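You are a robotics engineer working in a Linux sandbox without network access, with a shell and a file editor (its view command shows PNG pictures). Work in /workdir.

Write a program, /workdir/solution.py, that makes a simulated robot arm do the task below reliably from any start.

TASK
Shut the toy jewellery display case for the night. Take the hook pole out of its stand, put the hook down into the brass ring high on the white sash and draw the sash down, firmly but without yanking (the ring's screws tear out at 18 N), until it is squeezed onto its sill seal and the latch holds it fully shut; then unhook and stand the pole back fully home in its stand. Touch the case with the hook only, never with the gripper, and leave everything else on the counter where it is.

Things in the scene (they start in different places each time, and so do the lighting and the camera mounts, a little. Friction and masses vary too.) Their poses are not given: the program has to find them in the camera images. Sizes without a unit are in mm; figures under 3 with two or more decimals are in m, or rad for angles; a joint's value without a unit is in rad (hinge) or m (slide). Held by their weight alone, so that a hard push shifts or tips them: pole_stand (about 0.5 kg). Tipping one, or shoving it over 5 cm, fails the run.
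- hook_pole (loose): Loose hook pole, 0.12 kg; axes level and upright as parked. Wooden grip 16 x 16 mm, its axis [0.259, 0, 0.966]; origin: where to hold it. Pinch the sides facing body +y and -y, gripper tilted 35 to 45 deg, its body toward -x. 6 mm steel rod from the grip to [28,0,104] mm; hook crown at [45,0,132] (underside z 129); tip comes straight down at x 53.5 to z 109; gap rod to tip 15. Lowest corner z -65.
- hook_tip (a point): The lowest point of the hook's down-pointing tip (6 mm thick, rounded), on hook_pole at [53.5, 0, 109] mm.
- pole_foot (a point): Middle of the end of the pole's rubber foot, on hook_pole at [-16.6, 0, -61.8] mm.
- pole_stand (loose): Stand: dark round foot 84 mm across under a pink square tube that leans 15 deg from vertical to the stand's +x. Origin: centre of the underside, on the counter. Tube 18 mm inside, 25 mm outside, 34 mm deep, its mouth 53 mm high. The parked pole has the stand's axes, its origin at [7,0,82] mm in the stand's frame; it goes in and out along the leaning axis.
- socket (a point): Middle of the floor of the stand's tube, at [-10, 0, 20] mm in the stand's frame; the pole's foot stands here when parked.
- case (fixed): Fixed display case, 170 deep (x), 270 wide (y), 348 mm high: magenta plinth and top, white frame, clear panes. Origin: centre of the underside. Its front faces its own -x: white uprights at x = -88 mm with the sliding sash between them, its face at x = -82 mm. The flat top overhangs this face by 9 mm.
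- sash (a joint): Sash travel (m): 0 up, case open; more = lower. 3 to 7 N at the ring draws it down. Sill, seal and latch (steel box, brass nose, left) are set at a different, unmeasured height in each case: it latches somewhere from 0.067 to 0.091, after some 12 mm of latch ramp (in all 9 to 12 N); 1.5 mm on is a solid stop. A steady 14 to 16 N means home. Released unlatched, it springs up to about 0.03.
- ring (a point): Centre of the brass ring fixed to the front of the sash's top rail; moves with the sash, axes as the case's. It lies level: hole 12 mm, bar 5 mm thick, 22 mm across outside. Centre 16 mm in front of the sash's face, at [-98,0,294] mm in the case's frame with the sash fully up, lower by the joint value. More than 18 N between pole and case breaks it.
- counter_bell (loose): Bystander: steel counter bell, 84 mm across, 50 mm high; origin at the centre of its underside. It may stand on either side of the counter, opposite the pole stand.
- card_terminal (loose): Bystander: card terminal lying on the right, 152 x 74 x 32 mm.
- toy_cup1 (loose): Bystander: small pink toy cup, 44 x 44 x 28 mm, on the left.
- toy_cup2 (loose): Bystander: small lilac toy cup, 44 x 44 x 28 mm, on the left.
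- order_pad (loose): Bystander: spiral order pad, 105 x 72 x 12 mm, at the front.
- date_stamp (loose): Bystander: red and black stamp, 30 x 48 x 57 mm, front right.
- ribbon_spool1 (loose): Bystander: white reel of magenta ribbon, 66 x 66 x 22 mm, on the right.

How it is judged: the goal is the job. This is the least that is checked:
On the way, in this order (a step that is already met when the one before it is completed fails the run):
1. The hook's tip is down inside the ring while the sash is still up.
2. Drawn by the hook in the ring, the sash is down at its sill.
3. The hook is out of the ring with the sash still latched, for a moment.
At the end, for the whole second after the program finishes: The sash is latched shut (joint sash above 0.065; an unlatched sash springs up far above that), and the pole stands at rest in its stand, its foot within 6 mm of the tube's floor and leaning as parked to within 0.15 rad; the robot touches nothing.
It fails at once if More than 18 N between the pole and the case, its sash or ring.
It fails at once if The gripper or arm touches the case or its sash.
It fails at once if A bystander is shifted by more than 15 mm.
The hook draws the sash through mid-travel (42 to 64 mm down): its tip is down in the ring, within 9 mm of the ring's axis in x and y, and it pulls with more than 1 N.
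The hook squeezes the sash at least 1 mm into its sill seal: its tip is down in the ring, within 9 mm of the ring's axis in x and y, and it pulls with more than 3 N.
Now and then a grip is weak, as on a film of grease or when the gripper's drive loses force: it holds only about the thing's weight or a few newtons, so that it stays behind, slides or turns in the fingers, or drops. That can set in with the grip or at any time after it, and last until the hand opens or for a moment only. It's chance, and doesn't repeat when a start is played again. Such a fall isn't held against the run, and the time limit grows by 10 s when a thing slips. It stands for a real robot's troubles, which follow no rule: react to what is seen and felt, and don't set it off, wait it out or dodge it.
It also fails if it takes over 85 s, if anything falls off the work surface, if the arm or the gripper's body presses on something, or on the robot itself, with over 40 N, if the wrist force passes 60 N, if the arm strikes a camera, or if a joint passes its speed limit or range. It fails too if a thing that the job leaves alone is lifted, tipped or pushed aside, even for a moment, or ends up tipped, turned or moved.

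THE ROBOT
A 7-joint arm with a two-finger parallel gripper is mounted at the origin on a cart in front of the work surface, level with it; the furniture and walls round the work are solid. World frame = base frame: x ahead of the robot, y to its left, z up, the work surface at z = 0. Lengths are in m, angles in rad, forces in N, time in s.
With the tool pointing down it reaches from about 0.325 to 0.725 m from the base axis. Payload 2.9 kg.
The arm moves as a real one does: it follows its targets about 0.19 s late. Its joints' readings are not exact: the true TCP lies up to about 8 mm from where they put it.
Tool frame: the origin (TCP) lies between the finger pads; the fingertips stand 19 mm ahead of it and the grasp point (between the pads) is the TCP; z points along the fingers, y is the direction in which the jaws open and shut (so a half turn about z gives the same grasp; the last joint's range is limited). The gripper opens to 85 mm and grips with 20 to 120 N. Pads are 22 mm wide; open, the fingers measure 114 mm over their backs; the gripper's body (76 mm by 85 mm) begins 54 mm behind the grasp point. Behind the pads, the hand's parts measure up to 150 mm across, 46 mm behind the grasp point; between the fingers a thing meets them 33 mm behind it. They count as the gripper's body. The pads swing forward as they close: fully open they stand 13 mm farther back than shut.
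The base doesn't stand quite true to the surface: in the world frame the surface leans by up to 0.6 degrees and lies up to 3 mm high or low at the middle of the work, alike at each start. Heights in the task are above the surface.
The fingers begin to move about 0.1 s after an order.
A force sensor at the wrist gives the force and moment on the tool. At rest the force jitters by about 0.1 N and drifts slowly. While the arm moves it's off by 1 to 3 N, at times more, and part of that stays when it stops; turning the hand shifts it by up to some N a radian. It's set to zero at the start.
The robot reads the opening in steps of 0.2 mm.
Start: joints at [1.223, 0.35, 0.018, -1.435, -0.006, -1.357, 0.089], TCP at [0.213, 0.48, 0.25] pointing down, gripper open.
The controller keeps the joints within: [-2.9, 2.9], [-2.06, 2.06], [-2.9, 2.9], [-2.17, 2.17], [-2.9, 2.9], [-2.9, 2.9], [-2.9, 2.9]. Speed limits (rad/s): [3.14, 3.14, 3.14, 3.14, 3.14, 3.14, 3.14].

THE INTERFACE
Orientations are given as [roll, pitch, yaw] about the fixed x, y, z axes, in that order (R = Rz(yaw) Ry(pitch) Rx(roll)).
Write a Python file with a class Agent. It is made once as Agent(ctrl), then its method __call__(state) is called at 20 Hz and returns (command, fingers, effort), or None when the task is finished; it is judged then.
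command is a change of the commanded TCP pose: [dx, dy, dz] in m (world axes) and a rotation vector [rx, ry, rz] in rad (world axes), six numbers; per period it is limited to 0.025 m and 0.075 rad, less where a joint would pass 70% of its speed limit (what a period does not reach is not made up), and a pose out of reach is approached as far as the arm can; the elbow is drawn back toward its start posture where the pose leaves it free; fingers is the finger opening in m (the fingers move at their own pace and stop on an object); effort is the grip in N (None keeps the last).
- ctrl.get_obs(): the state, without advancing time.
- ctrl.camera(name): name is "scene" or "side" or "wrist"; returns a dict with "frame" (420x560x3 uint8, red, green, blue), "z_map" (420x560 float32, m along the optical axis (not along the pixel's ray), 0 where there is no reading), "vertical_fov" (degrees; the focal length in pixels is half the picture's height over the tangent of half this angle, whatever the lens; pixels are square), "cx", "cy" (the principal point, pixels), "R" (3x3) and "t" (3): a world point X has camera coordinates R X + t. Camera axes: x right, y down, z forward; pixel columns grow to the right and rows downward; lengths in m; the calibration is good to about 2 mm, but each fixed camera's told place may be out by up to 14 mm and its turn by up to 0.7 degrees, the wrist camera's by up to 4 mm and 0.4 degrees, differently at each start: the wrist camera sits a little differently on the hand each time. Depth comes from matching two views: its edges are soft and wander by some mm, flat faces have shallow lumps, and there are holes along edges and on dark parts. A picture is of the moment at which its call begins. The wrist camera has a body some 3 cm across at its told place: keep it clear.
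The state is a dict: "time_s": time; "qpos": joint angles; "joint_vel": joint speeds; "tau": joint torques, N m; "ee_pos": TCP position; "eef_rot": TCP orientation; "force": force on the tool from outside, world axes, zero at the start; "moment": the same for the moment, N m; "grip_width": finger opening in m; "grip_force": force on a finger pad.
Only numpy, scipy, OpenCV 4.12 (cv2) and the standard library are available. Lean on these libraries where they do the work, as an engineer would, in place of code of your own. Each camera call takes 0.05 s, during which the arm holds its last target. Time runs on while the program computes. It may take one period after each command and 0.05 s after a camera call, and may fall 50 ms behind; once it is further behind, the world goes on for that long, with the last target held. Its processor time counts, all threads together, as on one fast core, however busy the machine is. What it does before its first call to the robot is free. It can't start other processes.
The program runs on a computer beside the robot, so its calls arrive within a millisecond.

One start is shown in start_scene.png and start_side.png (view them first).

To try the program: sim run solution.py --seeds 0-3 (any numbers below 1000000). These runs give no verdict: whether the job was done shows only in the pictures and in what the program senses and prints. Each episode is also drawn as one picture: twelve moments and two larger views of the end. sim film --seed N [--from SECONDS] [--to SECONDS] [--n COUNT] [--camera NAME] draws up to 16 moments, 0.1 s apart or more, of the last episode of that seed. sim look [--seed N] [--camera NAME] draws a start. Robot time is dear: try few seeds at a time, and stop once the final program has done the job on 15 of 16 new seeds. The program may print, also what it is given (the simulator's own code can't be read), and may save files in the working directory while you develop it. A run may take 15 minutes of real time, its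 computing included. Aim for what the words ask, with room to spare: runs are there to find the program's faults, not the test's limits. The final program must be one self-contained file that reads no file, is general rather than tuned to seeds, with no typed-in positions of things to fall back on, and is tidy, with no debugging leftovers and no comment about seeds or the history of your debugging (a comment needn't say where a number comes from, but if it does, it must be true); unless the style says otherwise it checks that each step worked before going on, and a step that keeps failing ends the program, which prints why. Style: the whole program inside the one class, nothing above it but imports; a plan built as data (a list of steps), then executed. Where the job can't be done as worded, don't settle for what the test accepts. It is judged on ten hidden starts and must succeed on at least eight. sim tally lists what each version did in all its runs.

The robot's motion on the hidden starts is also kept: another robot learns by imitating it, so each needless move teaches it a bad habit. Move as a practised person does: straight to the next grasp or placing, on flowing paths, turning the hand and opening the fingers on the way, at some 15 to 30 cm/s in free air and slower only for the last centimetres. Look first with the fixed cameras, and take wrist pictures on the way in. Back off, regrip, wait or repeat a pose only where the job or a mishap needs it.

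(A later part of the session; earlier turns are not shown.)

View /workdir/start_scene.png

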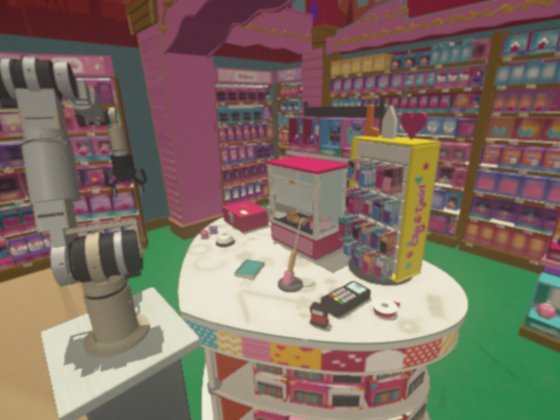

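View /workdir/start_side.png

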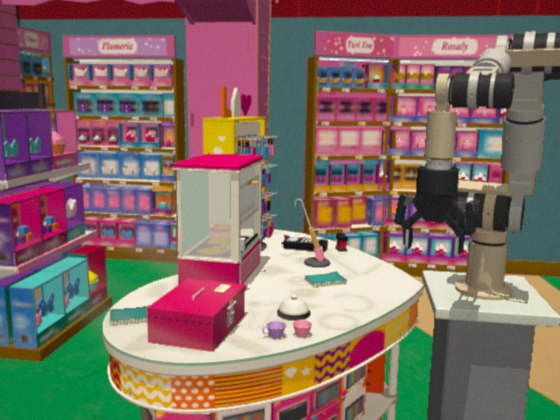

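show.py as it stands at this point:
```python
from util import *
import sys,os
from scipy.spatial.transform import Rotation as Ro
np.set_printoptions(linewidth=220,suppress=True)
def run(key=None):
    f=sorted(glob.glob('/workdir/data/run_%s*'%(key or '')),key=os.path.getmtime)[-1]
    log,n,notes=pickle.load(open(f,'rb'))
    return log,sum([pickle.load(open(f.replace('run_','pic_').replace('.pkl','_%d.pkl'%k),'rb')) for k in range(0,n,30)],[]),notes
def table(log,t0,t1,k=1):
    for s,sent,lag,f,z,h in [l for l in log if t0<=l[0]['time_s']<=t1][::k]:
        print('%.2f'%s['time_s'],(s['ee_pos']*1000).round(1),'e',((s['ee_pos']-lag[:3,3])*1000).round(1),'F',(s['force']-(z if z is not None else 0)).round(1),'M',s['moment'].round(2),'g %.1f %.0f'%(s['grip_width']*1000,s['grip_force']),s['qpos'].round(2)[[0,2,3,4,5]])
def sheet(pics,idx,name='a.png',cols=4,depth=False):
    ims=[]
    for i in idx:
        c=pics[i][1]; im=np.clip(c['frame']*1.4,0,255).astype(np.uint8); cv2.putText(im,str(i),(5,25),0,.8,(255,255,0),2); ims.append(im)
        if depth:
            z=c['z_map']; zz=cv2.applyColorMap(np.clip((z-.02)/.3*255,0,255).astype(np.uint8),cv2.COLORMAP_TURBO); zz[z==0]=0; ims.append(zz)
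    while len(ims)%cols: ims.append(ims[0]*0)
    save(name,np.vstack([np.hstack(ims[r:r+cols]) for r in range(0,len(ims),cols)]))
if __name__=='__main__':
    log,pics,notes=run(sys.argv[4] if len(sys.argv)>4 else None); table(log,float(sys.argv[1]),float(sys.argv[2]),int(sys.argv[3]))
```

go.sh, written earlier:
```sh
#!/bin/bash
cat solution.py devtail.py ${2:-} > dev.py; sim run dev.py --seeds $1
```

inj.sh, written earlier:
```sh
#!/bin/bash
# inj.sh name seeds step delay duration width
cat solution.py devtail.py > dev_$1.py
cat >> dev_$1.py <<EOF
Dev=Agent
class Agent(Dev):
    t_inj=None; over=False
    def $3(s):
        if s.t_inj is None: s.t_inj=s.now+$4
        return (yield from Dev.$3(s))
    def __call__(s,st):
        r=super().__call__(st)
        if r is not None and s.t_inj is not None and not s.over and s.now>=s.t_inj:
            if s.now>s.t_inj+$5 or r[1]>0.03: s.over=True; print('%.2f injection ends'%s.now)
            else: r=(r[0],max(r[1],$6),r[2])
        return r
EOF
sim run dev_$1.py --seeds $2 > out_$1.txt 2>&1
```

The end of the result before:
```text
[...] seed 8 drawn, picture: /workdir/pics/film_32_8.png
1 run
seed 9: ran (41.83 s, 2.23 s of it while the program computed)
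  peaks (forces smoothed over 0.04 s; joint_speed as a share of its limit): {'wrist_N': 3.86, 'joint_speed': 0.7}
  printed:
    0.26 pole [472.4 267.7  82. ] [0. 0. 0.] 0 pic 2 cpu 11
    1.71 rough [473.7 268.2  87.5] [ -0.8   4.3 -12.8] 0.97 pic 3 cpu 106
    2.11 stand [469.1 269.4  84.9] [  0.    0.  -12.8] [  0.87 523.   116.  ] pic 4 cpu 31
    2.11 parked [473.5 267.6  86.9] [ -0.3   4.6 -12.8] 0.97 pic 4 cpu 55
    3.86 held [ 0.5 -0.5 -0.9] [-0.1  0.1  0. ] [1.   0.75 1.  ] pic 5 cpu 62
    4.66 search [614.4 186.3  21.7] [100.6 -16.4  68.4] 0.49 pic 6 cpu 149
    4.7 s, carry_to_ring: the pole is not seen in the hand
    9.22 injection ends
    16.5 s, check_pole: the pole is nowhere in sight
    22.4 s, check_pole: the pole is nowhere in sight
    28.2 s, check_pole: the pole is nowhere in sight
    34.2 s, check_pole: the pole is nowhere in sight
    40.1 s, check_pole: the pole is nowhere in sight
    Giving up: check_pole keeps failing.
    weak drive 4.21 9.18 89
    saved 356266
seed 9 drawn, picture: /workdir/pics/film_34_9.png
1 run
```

```bash
cd /workdir; python3 -c "
from show import *
log,pics,notes=run('124f'); sheet(pics,[19,20,21,22,23,24,25,26,27,28,29,30]); log,pics,notes=run('3562'); sheet(pics,range(6,14),'b.png')"
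```

View /workdir/a.png

View /workdir/b.png

View /workdir/pics/film_33_2.png

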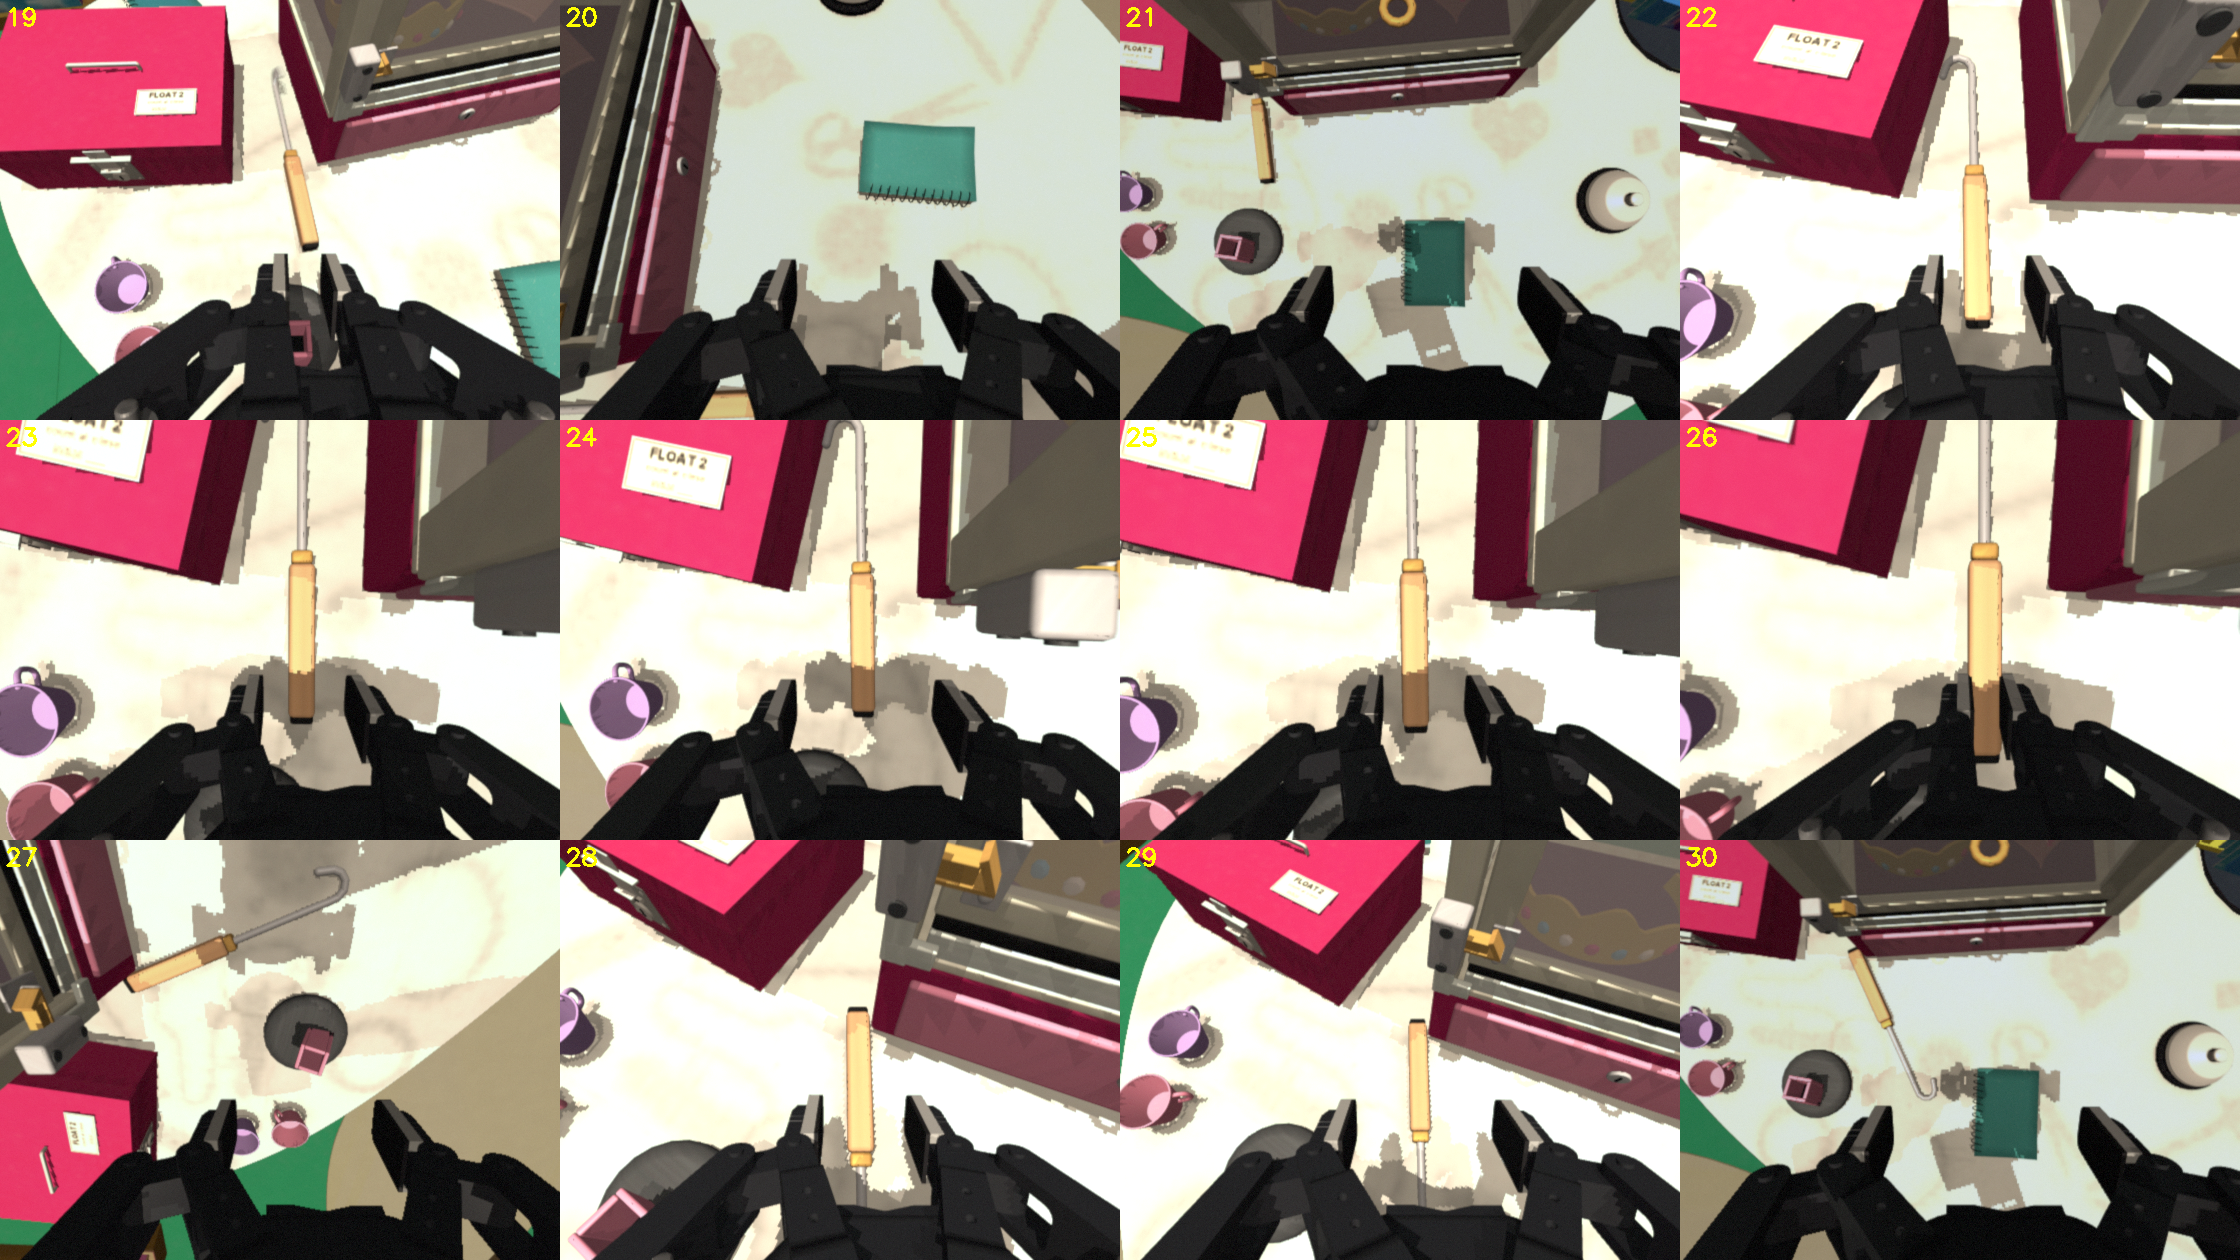

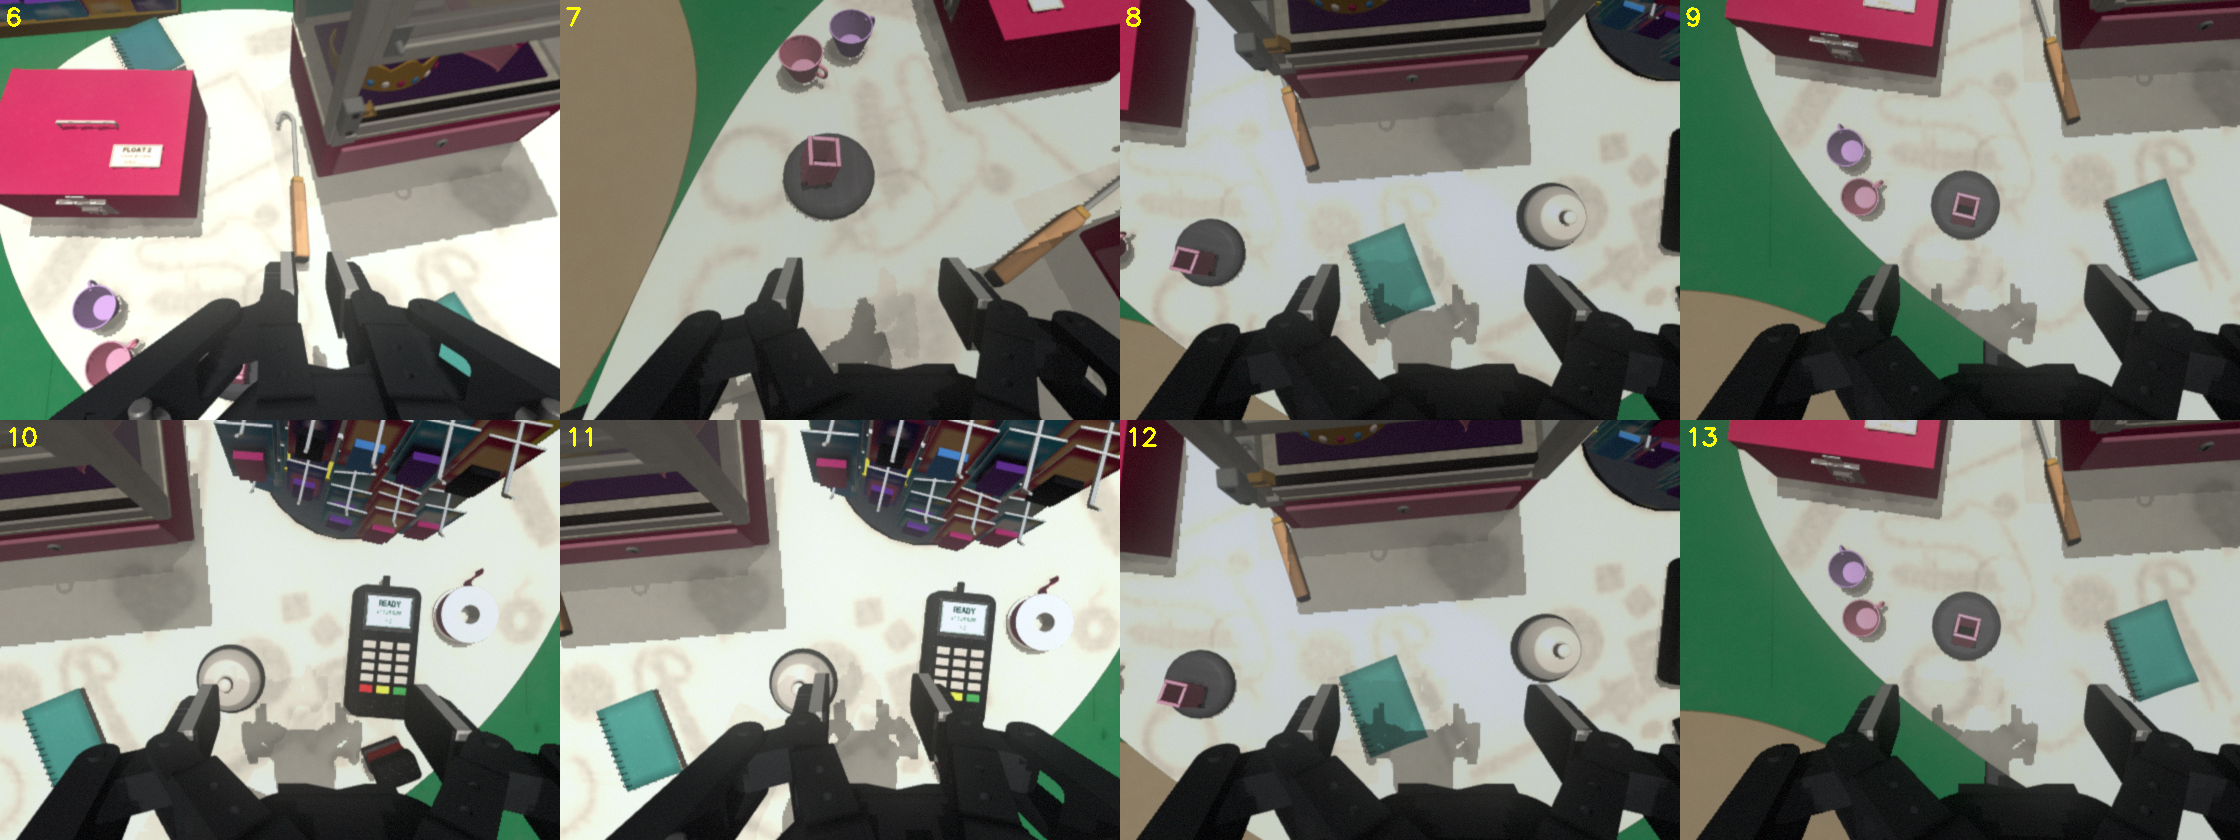

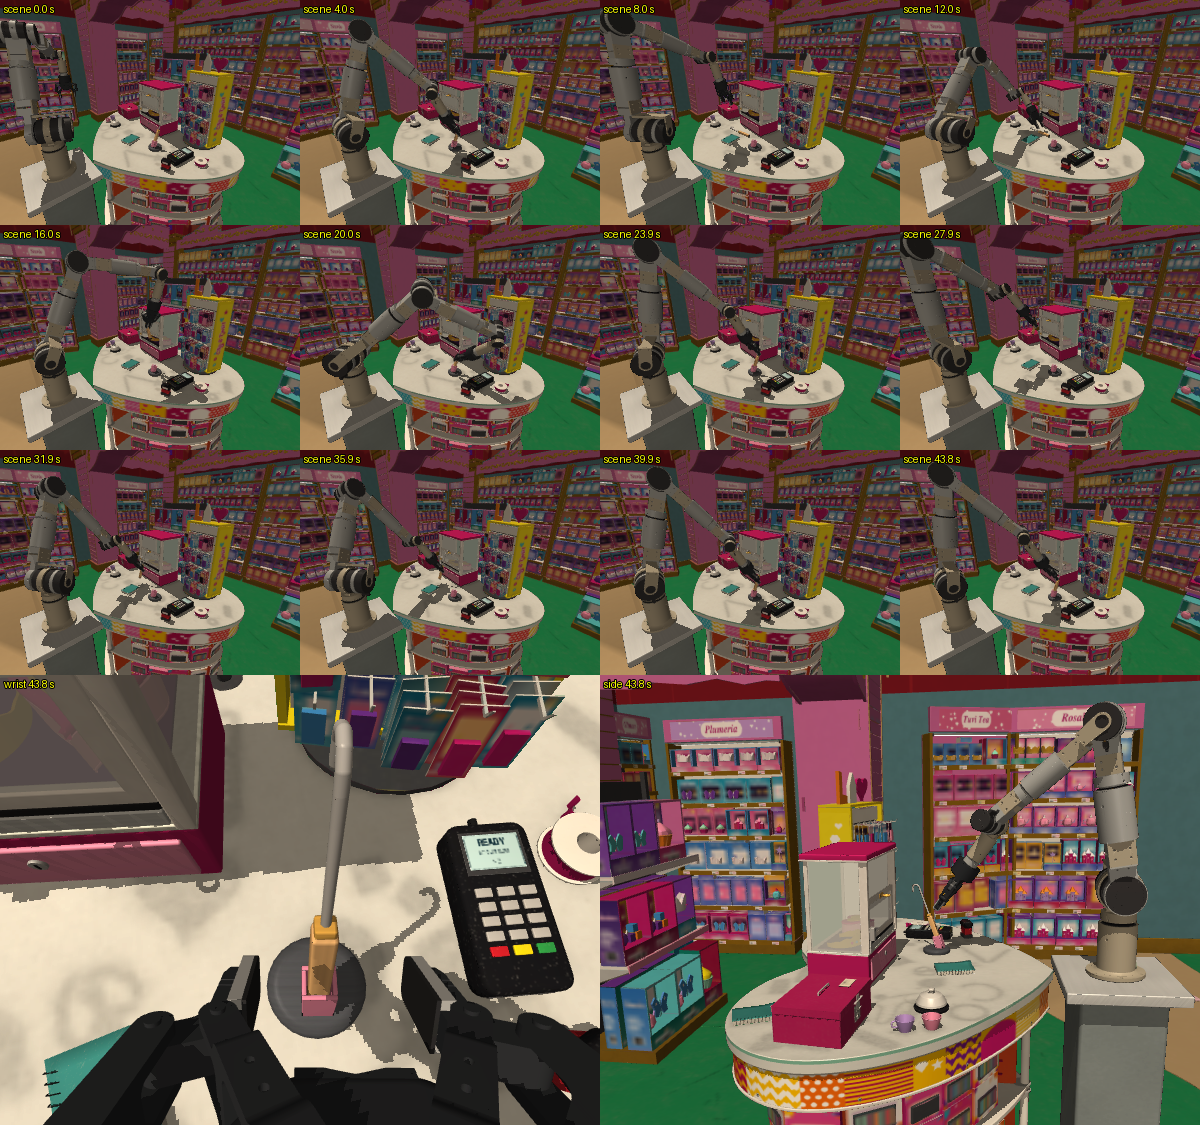

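```bash
cd /workdir && cat -n solution.py | sed -n 1,560p
```

```bash
cd /workdir && cat -n solution.py | sed -n 560,1100p
```

```bash
cd /workdir && cat devtail.py go.sh inj.sh ed.py show.py; ls; sim tally
```

```text
     1	from collections import Counter, deque
     2	from functools import cached_property
     3	from itertools import product
     4	from types import SimpleNamespace
     5	
     6	import cv2
     7	import numpy as np
     8	from numpy.linalg import inv, norm
     9	from scipy.optimize import least_squares
    10	from scipy.spatial import cKDTree
    11	from scipy.spatial.transform import Rotation
    12	
    13	
    14	class Agent:
    15	    """Shuts the display case with the hook pole and parks the pole again.
    16	
    17	    The plan is a list of steps. Each step is a generator that yields once per control period
    18	    and raises Mishap when its check fails; the plan is then rebuilt from where the pole is.
    19	    Poses are 4x4 matrices in the world frame unless said otherwise; units are m, rad, N, s.
    20	    """
    21	
    22	    DT = 0.05
    23	    UP = np.array([0.0, 0.0, 1.0])
    24	    TRIES = 5
    25	    LAG = np.array([1, 2, 3, 4, 4, 3, 2, 1]) / 20  # the arm's pose as a mean of its last targets
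    26	
    27	    # The pole in its own frame. `self.stand` is the pose that a properly parked pole has, so
    28	    # the stand's tube is described in this frame too, by distances along AXIS.
    29	    LEAN = np.radians(15)
    30	    AXIS = np.array([np.sin(LEAN), 0.0, np.cos(LEAN)])
    31	    ACROSS = np.array([[np.cos(LEAN), 0.0, -np.sin(LEAN)], [0.0, 1.0, 0.0]]).T
    32	    TIP = np.array([0.0535, 0.0, 0.109])
    33	    CROWN = np.array([0.045, 0.0, 0.129])
    34	    FOOT = np.array([-0.0166, 0.0, -0.0618])
    35	    WIRE = np.array([[9, 0, 34], [32.5, 0, 121.5], [36.5, 0, 129], [45, 0, 132],
    36	                     [51.5, 0, 128.5], [53.5, 0, 122], [53.5, 0, 112]]) / 1000
    37	    FERRULE_TOP, TUBE_MOUTH, TUBE_DEPTH, PARKED_HEIGHT = 0.0385, -0.030, 0.034, 0.082
    38	
    39	    # The ring in the case's frame, and how far the tip is below its centre while pulling.
    40	    RING = np.array([-0.098, 0.0, 0.294])
    41	    HOOKED_DEPTH = 0.0175
    42	    HOME_PULL = 14.9
    43	
    44	    # The hand: usual tilt and hold on the pole, and spheres (x, y, z, radius) round its
    45	    # body with the fingers no more than NARROW apart.
    46	    TILT, HOLD = np.radians(36), 0.004
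    47	    HAND = np.array([[0, 38, -34, 15], [0, -38, -34, 15], [0, 49, -68, 18], [0, -49, -68, 18],
    48	                     [0, 0, -95, 46], [0, 0, -140, 46], [0, 0, -190, 46], [0, 0, -240, 50],
    49	                     [0, 0, -294, 85], [73, -12, -124, 24]]) / 1000
    50	    SHOULDER, WRIST = np.array([0.0, 0.0, 0.228]), np.array([0.0, 0.0, -0.294])
    51	    WIDE, NARROW = 0.085, 0.040
    52	    GENTLE, FIRM = 20.0, 100.0
    53	
    54	    class Mishap(Exception):
    55	        """A step did not work."""
    56	
    57	    class Miss(Mishap):
    58	        """A step did not work, but the pole is still properly in the hand."""
    59	
    60	    class Lost(Mishap):
    61	        """The fingers hold something, but it is not known how."""
    62	
    63	    def __init__(self, ctrl):
    64	        self.ctrl = ctrl
    65	        self.script = self.execute()
    66	        self.fingers, self.effort = self.WIDE, self.GENTLE
    67	        self.trail = None
    68	        self.servo, self.error, self.errors = True, np.zeros(6), deque(maxlen=9)
    69	        self.forces, self.zero = deque(maxlen=10), np.zeros(3)
    70	        self.camera_offset = 0.0
    71	        self.case = self.ring = self.stand = self.pole = None
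    72	        self.held = None        # the pole's pose in the tool frame, None when the hand is empty
    73	        self.support = "stand"  # what else the pole is on: "stand", "ring", "counter" or None
    74	        self.latched = False
    75	
    76	    def __call__(self, state):
    77	        self.sense(state)
    78	        self.forces.append(state["force"])
    79	        if self.trail is None:
    80	            self.trail = deque([self.hand] * 5, maxlen=5)
    81	            self.orders = deque([self.hand] * len(self.LAG), maxlen=len(self.LAG))
    82	            self.sent = self.due = self.hand
    83	            self.sent_at = self.now - self.DT
    84	        if next(self.script, "finished") == "finished":
    85	            return None
    86	        return self.command(), self.fingers, self.effort
    87	
    88	    # ------------------------------------------------------------------ the plan
    89	
    90	    def execute(self):
    91	        plan = [self.survey, self.reach_for_pole, self.grip, self.draw_out] + self.rest_of_job()
    92	        failures = Counter()
    93	        while plan:
    94	            step = plan.pop(0)
    95	            try:
    96	                plan += (yield from step()) or []
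    97	            except self.Mishap as why:
    98	                failures[step.__name__] += 1
    99	                print(f"{self.now:.1f} s, {step.__name__}: {why}")
   100	                if failures[step.__name__] >= self.TRIES:
   101	                    print(f"Giving up: {step.__name__} keeps failing.")
   102	                    return
   103	                self.halt()
   104	                plan = self.remedy(step, plan, why)
   105	        print("The sash is latched and the pole is back in its stand.")
   106	
   107	    def rest_of_job(self):
   108	        """The steps that follow once the pole is in the hand and clear of its stand."""
   109	        shutting = [self.carry_to_ring, self.hook_ring, self.draw_sash, self.unhook]
   110	        return ([] if self.latched else shutting) + self.parking()
   111	
   112	    def parking(self):
   113	        return [self.carry_to_stand, self.insert, self.let_go, self.check_pole]
   114	
   115	    def remedy(self, step, rest, why):
   116	        """The plan after a mishap: try again, or rest the pole somewhere and take it afresh."""
   117	        if step in (self.survey, self.insert) and isinstance(why, self.Miss):
   118	            return [step] + rest
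   119	        if isinstance(why, self.Miss):
   120	            return self.rest_of_job()
   121	        if self.held is None:
   122	            return [self.let_go, self.check_pole]
   123	        if self.support:
   124	            return [self.ease_off, self.let_go, self.check_pole]
   125	        if isinstance(why, self.Lost) or self.parking_turn(self.held) is None:
   126	            return [self.lay_down, self.let_go, self.check_pole]
   127	        return self.parking()
   128	
   129	    # ------------------------------------------------------------------ the steps
   130	
   131	    def survey(self):
   132	        """Finds the case and the parked pole roughly, with the fixed cameras."""
   133	        yield
   134	        self.views = [self.picture("scene"), self.picture("side")]
   135	        for pic in self.views:
   136	            pic.points[:, 2] = self.heights(pic)
   137	        self.case = self.find_case()
   138	        self.ring = self.case @ self.pose(self.RING)
   139	        self.pole = self.stand = self.find_parked_pole()
   140	        self.calibrate_wrist_camera()
   141	        self.note("case", self.case)
   142	        self.note("pole", self.pole)
   143	
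   144	    def reach_for_pole(self):
   145	        """Swings over to the parked pole, taking wrist pictures on the way down to it."""
   146	        def above(back, up, less_tilt):
   147	            return self.pole @ self.pose((-back, 0, up)) @ self.grasp(tilt=self.TILT - less_tilt)
   148	
   149	        goal = above(0.045, 0.12, 0.12)
   150	        start, end = self.hand[:3, 3], goal[:3, 3]
   151	        corner = (start + end) / 2
   152	        corner[:2] *= (norm(start[:2]) + norm(end[:2])) / norm(corner[:2]) - 1
   153	        corner[2] = max(start[2], end[2]) + 0.02
   154	        yield from self.glide(self.curve(corner, goal), 0.28)
   155	        yield from self.glide([above(0.035, 0.09, 0.08)], 0.16)
   156	        self.see_parked_pole(self.picture("wrist"))
   157	        yield from self.glide([above(0.015, 0.04, 0.02)], 0.14)
   158	        pic = self.picture("wrist")
   159	        self.see_stand(pic, [0.005, 0.005, 0.005, 0, 0, 0.1])
   160	        self.pole = self.moved(self.pole, 0, self.UP * (self.yaw(self.stand) - self.yaw(self.pole)))
   161	        self.pole, match = self.refine_pole(pic, self.pole, [0.005] * 3 + [0.02, 0.02, 0.01])
   162	        self.note("parked", self.pole, match)
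   163	        if match < 0.7:
   164	            raise self.Mishap("the pole does not look as expected")
   165	        self.fingers = self.NARROW
   166	        yield from self.glide([above(0.003, 0.008, 0)], 0.11)
   167	        yield from self.glide([above(0, 0, 0)], 0.05)
   168	
   169	    def grip(self):
   170	        """Closes the fingers on the pole."""
   171	        self.fingers = 0.026
   172	        yield from self.settle(0.002, 0.8)
   173	        # Close gently, so that the pole lines up with the pads before they bite.
   174	        for self.fingers in (0.022, 0.019, 0.016, 0.013, 0.0):
   175	            yield from self.pause(self.DT)
   176	        for _ in range(14):
   177	            if self.state["grip_force"] > 5:
   178	                self.effort = min(self.FIRM, self.effort + 40)
   179	            yield from self.pause(self.DT)
   180	            if self.state["grip_force"] > self.FIRM / 2:
   181	                break
   182	        else:
   183	            raise self.Mishap("the grip does not build up")
   184	        self.effort = self.FIRM
   185	        if not 0.012 < self.state["grip_width"] < 0.018:
   186	            raise self.Mishap("the fingers did not close flat on the grip")
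   187	        held = inv(self.hand) @ self.pole
   188	        askew = np.arctan2(*(held[1, :3] @ self.ACROSS))
   189	        askew -= round(askew / (np.pi / 2)) * np.pi / 2
   190	        self.held = self.gripped = held @ self.pose(turn=-askew * self.AXIS)
   191	        self.sightings = 0
   192	
   193	    def draw_out(self):
   194	        """Draws the pole out along the tube and checks that it comes along."""
   195	        turn = self.turn_in_stand(self.hand @ self.held)
   196	        yield from self.glide([self.over_stand(0.036, turn), self.over_stand(0.052, turn)], 0.1)
   197	        self.see_held_pole(0.009)
   198	        yield from self.glide([self.over_stand(0.066, turn)], 0.14)
   199	        self.support = None
   200	
   201	    def carry_to_ring(self):
   202	        """Carries the hook to above the ring, measuring the ring on the way down to it."""
   203	        goal = self.tip_at(0.045, 0.08)
   204	        start = self.trail[-1][:3, 3]
   205	        corner = np.r_[0.8 * start[:2] + 0.2 * goal[:2, 3], goal[2, 3]]
   206	        path = self.clear_of_case(self.curve(corner, goal))
   207	        yield from self.glide(path[:6], 0.25)
   208	        self.see_held_pole(0.012)
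   209	        yield from self.glide(path[6:], 0.25)
   210	        self.see_ring(self.see_held_pole(0.012), 0.05)
   211	        yield from self.glide([self.tip_at(0.022, 0.048)], 0.11)
   212	        if not self.see_ring(self.see_held_pole(0.012), 0.05):
   213	            raise self.Miss("the ring is not in sight")
   214	
   215	    def hook_ring(self):
   216	        """Lowers the tip through the ring until the hook's crown bears on it."""
   217	        yield from self.glide([self.tip_at(0.003, 0.021)], 0.09)
   218	        yield from self.glide([self.tip_at(0, 0.015), self.tip_at(0, 0.008)], 0.04)
   219	        self.see_held_pole(0.012)
   220	        self.support = "ring"
   221	        self.tare()
   222	        bearing, free_depth = 0, -0.02
   223	        while bearing < 3 and self.tip_depth() < self.HOOKED_DEPTH + 0.012:
   224	            bearing = bearing + 1 if self.load()[2] > 1.8 else 0
   225	            if not bearing:
   226	                free_depth = self.tip_depth()
   227	            if abs(free_depth) < 0.001:
   228	                self.note("tip", inv(self.ring) @ self.hand @ self.held @ self.pose(self.TIP))
   229	            if 0.006 < free_depth < 0.012 and norm(self.load()) < 1.2:
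   230	                self.tare()
   231	            if norm(self.load()) > 9:
   232	                break
   233	            astray = norm(self.point(self.TIP)[:2] - self.ring[:2, 3]) > 0.002
   234	            yield from self.nudge(-self.UP, 0.006 if astray and free_depth < -0.003 else 0.03)
   235	        self.note("bearing %.4f" % free_depth)
   236	        if bearing < 3 or free_depth < 0.010:
   237	            self.see_held_pole(0.012)
   238	            yield from self.lift_tip()
   239	            raise self.Miss("the tip did not go into the ring")
   240	
   241	    def draw_sash(self):
   242	        """Draws the sash down: briskly at first, then by feel over the latch and into the seal."""
   243	        self.servo = False
   244	        travels, pulls, steady, on_ramp = deque(maxlen=6), deque(maxlen=6), 0, False
   245	        looked, deadline = self.now, self.now + 15
   246	        while steady < 4 or np.ptp(travels) > 0.0003:
   247	            pull = norm(self.load())
   248	            pulls.append(pull)
   249	            travels.append(self.sash_travel())
   250	            steady = steady + 1 if pull > self.HOME_PULL - 0.9 else 0
   251	            on_ramp |= pull > (7.5 if travels[-1] > 0.045 else 10) or travels[-1] > 0.072
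   252	            if on_ramp:
   253	                # Motion that is ordered but not yet made will add to the pull at the solid stop.
   254	                pending = max(2500 * (self.due[2, 3] - self.sent[2, 3]), pull - pulls[0])
   255	                speed = np.clip(0.004 * (self.HOME_PULL - pull - pending), -0.02, 0.012)
   256	            else:
   257	                speed = np.interp(travels[-1], [0.036, 0.046], [0.05, 0.016])
   258	            if travels[-1] > 0.105 or self.now > deadline:
   259	                raise self.Mishap("the sash does not come home")
   260	            yield from self.nudge(-self.UP, speed)
   261	            if self.now > looked + 0.5 and pull < 11:
   262	                looked = self.now
   263	                self.see_held_pole(0.015)
   264	        self.ring[2, 3] = self.point(self.TIP)[2] + self.HOOKED_DEPTH + 0.0015
   265	        self.note("home %.4f pull %.1f" % (travels[-1], pull))
   266	        if travels[-1] < 0.058:
   267	            raise self.Mishap("the sash is stuck above its sill")
   268	
   269	    def unhook(self):
   270	        """Lifts the hook out; a latched sash stays down and does not follow it."""
   271	        yield from self.lift_tip()
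   272	        yield from self.glide([self.tip_at(0.008, 0.022), self.tip_at(0.035, 0.04)], 0.13)
   273	        self.latched = True
   274	        self.see_held_pole(0.025)
   275	
   276	    def carry_to_stand(self):
   277	        """Carries the pole to above the tube."""
   278	        self.turn = self.parking_turn(self.held)
   279	        if self.turn is None:
   280	            raise self.Mishap("the pole cannot be parked as it is held")
< truncated lines 281-303 >
...f.support = "stand" if height < rim - 0.008 else None
   304	            astray = height > rim + 0.001 and norm((foot - aside) @ self.ACROSS) > 0.0012
   305	            speed = 0.005 if astray else 0.04 if 0.013 < height < rim - 0.002 else 0.014
   306	            yield from self.nudge(-axis, speed)
   307	            foot = self.foot_in_stand()
   308	        height = foot @ self.AXIS
   309	        self.halt()
   310	        self.note("touch %.4f" % height)
   311	        if height > 0.006:
   312	            self.misses += 1
   313	            self.support = None
   314	            raise self.Miss("the foot caught on the tube")
   315	
   316	    def let_go(self):
   317	        """Opens the fingers and draws the hand back."""
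   318	        self.held, self.servo = None, True
   319	        self.fingers, self.effort = self.NARROW, self.GENTLE
   320	        yield from self.pause(0.25)
   321	        if self.hand[2, 3] < 0.24:
   322	            yield from self.glide([self.stand_off(self.trail[-1], 0.02)], 0.12)
   323	            self.fingers = 0.065
   324	            yield from self.glide([self.stand_off(self.trail[-1], 0.05)], 0.18)
   325	
   326	    def check_pole(self):
   327	        """Finds out where the pole is, and returns the steps that remain."""
   328	        yield from self.pause(0.25)
   329	        yield from self.look_for_pole()
   330	        foot = self.place(inv(self.stand) @ self.pole, self.FOOT) - self.FOOT
   331	        crown = self.place(inv(self.ring) @ self.pole, self.CROWN)
   332	        if norm(foot @ self.ACROSS) < 0.012 and foot @ self.AXIS < self.TUBE_DEPTH - 0.004:
   333	            self.support = "stand"
   334	        elif norm(crown[:2]) < 0.025 and self.place(self.pole, self.CROWN)[2] > 0.16:
   335	            self.support = "ring"
   336	        else:
   337	            self.support = "counter"
   338	        self.note("found on " + self.support, self.pole)
   339	        self.note("foot", self.pose(foot))
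   340	        if self.support == "counter":
   341	            return [self.reach_again, self.grip, self.lift_off_counter]
   342	        if self.support == "ring":
   343	            return [self.reach_again, self.grip, self.straighten_on_ring,
   344	                    self.draw_sash, self.unhook] + self.parking()
   345	        if self.latched and foot @ self.AXIS < 0.005 and self.turn_in_stand(self.pole) == 0:
   346	            return []
   347	        return [self.reach_again, self.grip, self.draw_out, self.go_on]
   348	
   349	    # ------------------------------------------------------------------ the steps after a mishap
   350	
   351	    def go_on(self):
   352	        """Goes on with the job if the pole is held the usual way, else parks it for a new grip."""
   353	        yield from ()
   354	        usual = norm(self.change(inv(self.held), self.grasp())[3:]) < 0.25
   355	        return self.rest_of_job() if usual else self.parking()
   356	
   357	    def ease_off(self):
   358	        """Takes the load off a slipped pole, so that its support carries it alone."""
   359	        if self.support == "ring":
   360	            for _ in range(60):
   361	                if self.load()[2] < 1.5:
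   362	                    break
   363	                yield from self.nudge(self.UP, 0.04)
   364	        self.halt()
   365	
   366	    def look_for_pole(self):
   367	        """Looks from where the hand is, then from above the likely places in turn."""
   368	        front = self.place(self.case, np.array([-0.2, 0.0, 0.0]))
   369	        spots = [None, front, self.stand[:3, 3], 2 * front - self.stand[:3, 3]]
   370	        for spot in spots:
   371	            if spot is not None:
   372	                self.fingers = self.WIDE
   373	                lookout = self.pose((0.9 * spot[0], spot[1], 0.25)) @ self.grasp(tilt=0.3)
   374	                yield from self.glide(self.route(lookout), 0.25)
   375	                yield from self.pause(0.3)
   376	            if self.see_pole():
   377	                return
   378	        raise self.Mishap("the pole is nowhere in sight")
   379	
   380	    def reach_again(self):
   381	        """Brings the open hand round the pole wherever it has come to rest."""
   382	        for _ in range(3):
   383	            grasp, expected = self.choose_grasp(), self.pole
   384	            self.fingers = self.WIDE if self.support == "stand" else self.NARROW
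   385	            yield from self.glide(self.route(self.stand_off(self.pole @ grasp, 0.055)), 0.22)
   386	            yield from self.settle(0.004, 0.6)
   387	            if not self.see_pole():
   388	                raise self.Mishap("the pole is no longer where it was seen")
   389	            goal = self.drawn_back(self.pole @ grasp)
   390	            if self.apart(self.pole, expected) < 0.015 and (
   391	                    self.support != "counter" or self.room(goal, self.clutter(self.seen), True) > 0):
   392	                break
   393	        else:
   394	            raise self.Mishap("the pole does not keep still")
   395	        if self.support == "stand":
   396	            self.see_stand(self.seen, [0.005, 0.005, 0.001, 0, 0, 0.05])
   397	        self.fingers = self.NARROW
   398	        yield from self.glide([self.stand_off(goal, 0.012)], 0.09)
   399	        yield from self.glide([goal], 0.03)
   400	
   401	    def straighten_on_ring(self):
   402	        """Swings the pole, gripped as it hung, back to upright about the ring."""
   403	        hanging = self.hand @ self.held
   404	        crown = self.place(hanging, self.CROWN)
   405	        upright = self.pose(crown, self.UP * self.yaw(self.ring))
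   406	        pivot = hanging @ self.pose(self.CROWN)
   407	        self.ring[2, 3] = crown[2] - 0.0025
   408	        yield from self.glide([self.between(pivot, upright, share) @ self.pose(-self.CROWN) @ inv(self.held)
   409	                               for share in np.linspace(0.2, 1, 5)], 0.05)
   410	        yield from self.glide([self.tip_at(0, 0.004 - self.HOOKED_DEPTH)], 0.02)
   411	        yield from self.settle(0.0015, 0.8)
   412	        self.see_held_pole(0.015)
   413	
   414	    def lift_off_counter(self):
   415	        """Lifts the pole, then parks it, or lays it down where it can be gripped better."""
   416	        yield from self.glide([self.stand_off(self.trail[-1], 0.05)], 0.1)
   417	        self.see_held_pole(np.inf)
   418	        self.support, self.gripped = None, self.held
   419	        if self.parking_turn(self.held) is None:
   420	            return [self.lay_down, self.let_go, self.check_pole]
   421	        return self.parking()
   422	
   423	    def lay_down(self):
   424	        """Lays the pole on a free part of the counter."""
   425	        goal = self.choose_resting_place()
   426	        yield from self.glide(self.route(self.moved(goal, 0.05 * self.UP)), 0.2)
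   427	        yield from self.glide([self.moved(goal, 0.015 * self.UP)], 0.08)
   428	        yield from self.pause(0.2)
   429	        self.tare()
   430	        while self.load()[2] < 2.5 and self.hand[2, 3] > goal[2, 3] + 0.002:
   431	            yield from self.nudge(-self.UP, 0.02)
   432	        self.halt()
   433	
   434	    # ------------------------------------------------------------------ choosing poses
   435	
   436	    def grasp(self, side=0, tilt=TILT, hold=HOLD):
   437	        """The tool's pose in the pole's frame; `side` counts quarter turns about the grip."""
   438	        return (self.quarter_turns(side) @ self.pose(hold * self.AXIS, (0, -tilt, 0))
   439	                @ self.pose(turn=(np.pi, 0, 0)))
   440	
   441	    def quarter_turns(self, count):
   442	        return self.pose(turn=self.AXIS * count * np.pi / 2)
   443	
   444	    def turn_in_stand(self, pole):
   445	        turn = Rotation.from_matrix(self.stand[:3, :3].T @ pole[:3, :3]).as_rotvec()
   446	        return round(turn @ self.AXIS / (np.pi / 2)) % 4
   447	
   448	    def over_stand(self, height, turn, held=None):
   449	        """The tool's pose that puts the foot `height` above the tube's floor."""
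   450	        pole = self.stand @ self.pose(height * self.AXIS) @ self.quarter_turns(turn)
   451	        return pole @ inv(self.held if held is None else held)
   452	
   453	    def tip_at(self, back, up):
   454	        """The tool's pose that puts the upright pole's tip in front of and above the ring."""
   455	        return self.ring @ self.pose(np.array([-back, 0, up]) - self.TIP) @ inv(self.held)
   456	
   457	    def stand_off(self, tool, distance):
   458	        away = self.UP - tool[:3, 2]
   459	        return self.moved(tool, distance * away / norm(away))
   460	
   461	    def drawn_back(self, tool):
   462	        """The tool's pose, drawn back along the fingers until they clear the counter and the case."""
   463	        corners = np.array(list(product((-0.011, 0.011), (-0.024, 0.024), [0.019])))
   464	        low = self.counter_height() + 0.002 - self.place(tool, corners)[:, 2].min()
   465	        back = low / max(0.3, -tool[2, 2])
   466	        if self.support == "ring":
   467	            local = inv(self.case) @ tool
   468	            back = max(back, (self.place(local, corners)[:, 0].max() + 0.093) / max(0.3, local[0, 2]))
   469	        return tool @ self.pose((0, 0, -max(0, back)))
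   470	
   471	    def counter_height(self):
   472	        return self.stand[2, 3] - self.PARKED_HEIGHT
   473	
   474	    def parking_turn(self, held):
   475	        """How many quarter turns off its proper way round a pole so held can be parked."""
   476	        if norm(self.change(inv(held), self.grasp())[3:]) < 0.15:
   477	            return 0
   478	        for turn in (0, 1, 3, 2):
   479	            tool = self.over_stand(0, turn, held)
   480	            if tool[2, 3] > self.stand[2, 3] - 0.008 and self.room(tool, self.surroundings) > 0.008:
   481	                return turn
   482	        return None
   483	
   484	    def choose_grasp(self):
   485	        if self.support == "ring":
   486	            # Only the fingertips pinch, so that they stay clear of the sash.
   487	            return self.grasp(tilt=np.radians(33), hold=0.01) @ self.pose((-0.004, 0, -0.006))
   488	        if self.support == "stand":
   489	            for side in (0, 1, 3, 2):
   490	                if (side + self.turn_in_stand(self.pole)) % 4 == 0 or self.room(
   491	                        self.pole @ self.grasp(side), self.surroundings) > 0.008:
   492	                    return self.grasp(side)
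   493	        # On the counter: best a grasp that lets the pole be parked, else any that there is room
   494	        # for. Next to the case the hand may have to lean over sideways a little.
   495	        clutter, fallback = self.clutter(self.seen), None
   496	        tilts, holds = np.radians([36, 48, 60, 75, 90, 105]), (0.008, 0.02, -0.01, -0.03, -0.05)
   497	        sides = [side for side in range(4) if (self.pole @ self.grasp(side, np.radians(75)))[2, 2] < -0.4]
   498	        for flip, lean, tilt, hold, side in product((0, np.pi), (0, 0.12, -0.12, 0.22, -0.22),
   499	                                                    tilts, holds, sides):
   500	            grasp = self.grasp(side + lean, tilt, hold) @ self.pose(turn=(0, 0, flip))
   501	            tool = self.drawn_back(self.pole @ grasp)
   502	            if tool[2, 2] > -0.7 or abs(tool[2, 1]) > 0.6 or self.room(tool, clutter, True) < 0.004:
   503	                continue
   504	            if self.parking_turn(inv(tool) @ self.pole @ self.quarter_turns(lean)) is not None:
   505	                return grasp
   506	            fallback = grasp if fallback is None else fallback
   507	            if lean or flip:
   508	                break
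   509	        if fallback is None:
   510	            raise self.Mishap("there is no room for the hand round the pole")
   511	        return fallback
   512	
   513	    def choose_resting_place(self):
   514	        """A tool pose that lays the pole where the hand can lean over its hook end to take it."""
   515	        clutter = self.clutter(keep_stand=True)
   516	        axis = self.held[:3, :3] @ self.AXIS
   517	        tilt = np.clip(-np.arctan2(-axis[2], abs(axis[0])) * np.sign(axis[0]), -0.6, 0.6)
   518	        shaft = np.linspace(self.FOOT, self.CROWN, 10)
   519	        best, best_score = None, -np.inf
   520	        for x, y, yaw in product(np.arange(-0.26, -0.15, 0.02), np.arange(-0.16, 0.17, 0.04),
   521	                                 np.radians([-110, -90, -70, 70, 90, 110])):
   522	            frame = self.case @ self.pose((x, y, 0), self.UP * yaw)
   523	            tool = frame @ self.grasp(tilt=-tilt, hold=0)
   524	            points = self.place(tool @ self.held, shaft)
   525	            tool = self.drawn_back(self.moved(
   526	                tool, self.UP * (self.counter_height() + 0.004 - points[:, 2].min())))
   527	            points = self.place(tool @ self.held, shaft)
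   528	            heading = points[-1] - points[0]
   529	            retake = (self.pose(tool[:3, 3], self.UP * np.arctan2(heading[1], heading[0]))
   530	                      @ self.grasp(tilt=-0.65, hold=0))
   531	            score = min(self.room(tool, clutter, True), self.room(retake, clutter, True) + 0.01,
   532	                        clutter.query(points)[0].min() - 0.015, 0.02)
   533	            score -= 0.005 * norm(self.change(self.hand, tool) * [1, 1, 0, 0.2, 0.2, 0.2])
   534	            if score > best_score:
   535	                best, best_score = tool, score
   536	        return best
   537	
   538	    @cached_property
   539	    def surroundings(self):
   540	        return self.clutter()
   541	
   542	    def clutter(self, pic=None, keep_stand=False):
   543	        """The things on the counter but for the case and the pole, as a tree of points."""
   544	        if pic is None:
   545	            points = np.vstack([view.points for view in self.views])
   546	            keep = (points[:, 2] > 0.009) & (self.case_distance(points) > 0.03)
   547	            at_stand = norm(points[:, :2] - self.stand[:2, 3], axis=1) < 0.08
   548	            keep &= ~at_stand | (keep_stand & (points[:, 2] < 0.06))
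   549	            points = points + self.counter_height() * self.UP
   550	        else:
   551	            points = pic.points
   552	            local = self.place(inv(self.pole), points)
   553	            keep = (self.heights(pic) > 0.007) & self.beyond_hand(pic)
   554	            keep &= np.minimum(self.grip_distance(local), self.wire_distance(local)) > 0.009
   555	        points = points[keep & (points[:, 0] > 0.3) & (norm(points[:, :2], axis=1) < 0.9)
   556	                        & (points[:, 2] < 0.45)]
   557	        crowded = cKDTree(points).query(points, k=6)[0][:, -1] < 0.008
   558	        return cKDTree(points[crowded])
   559	
   560	    def case_distance(self, points):
```

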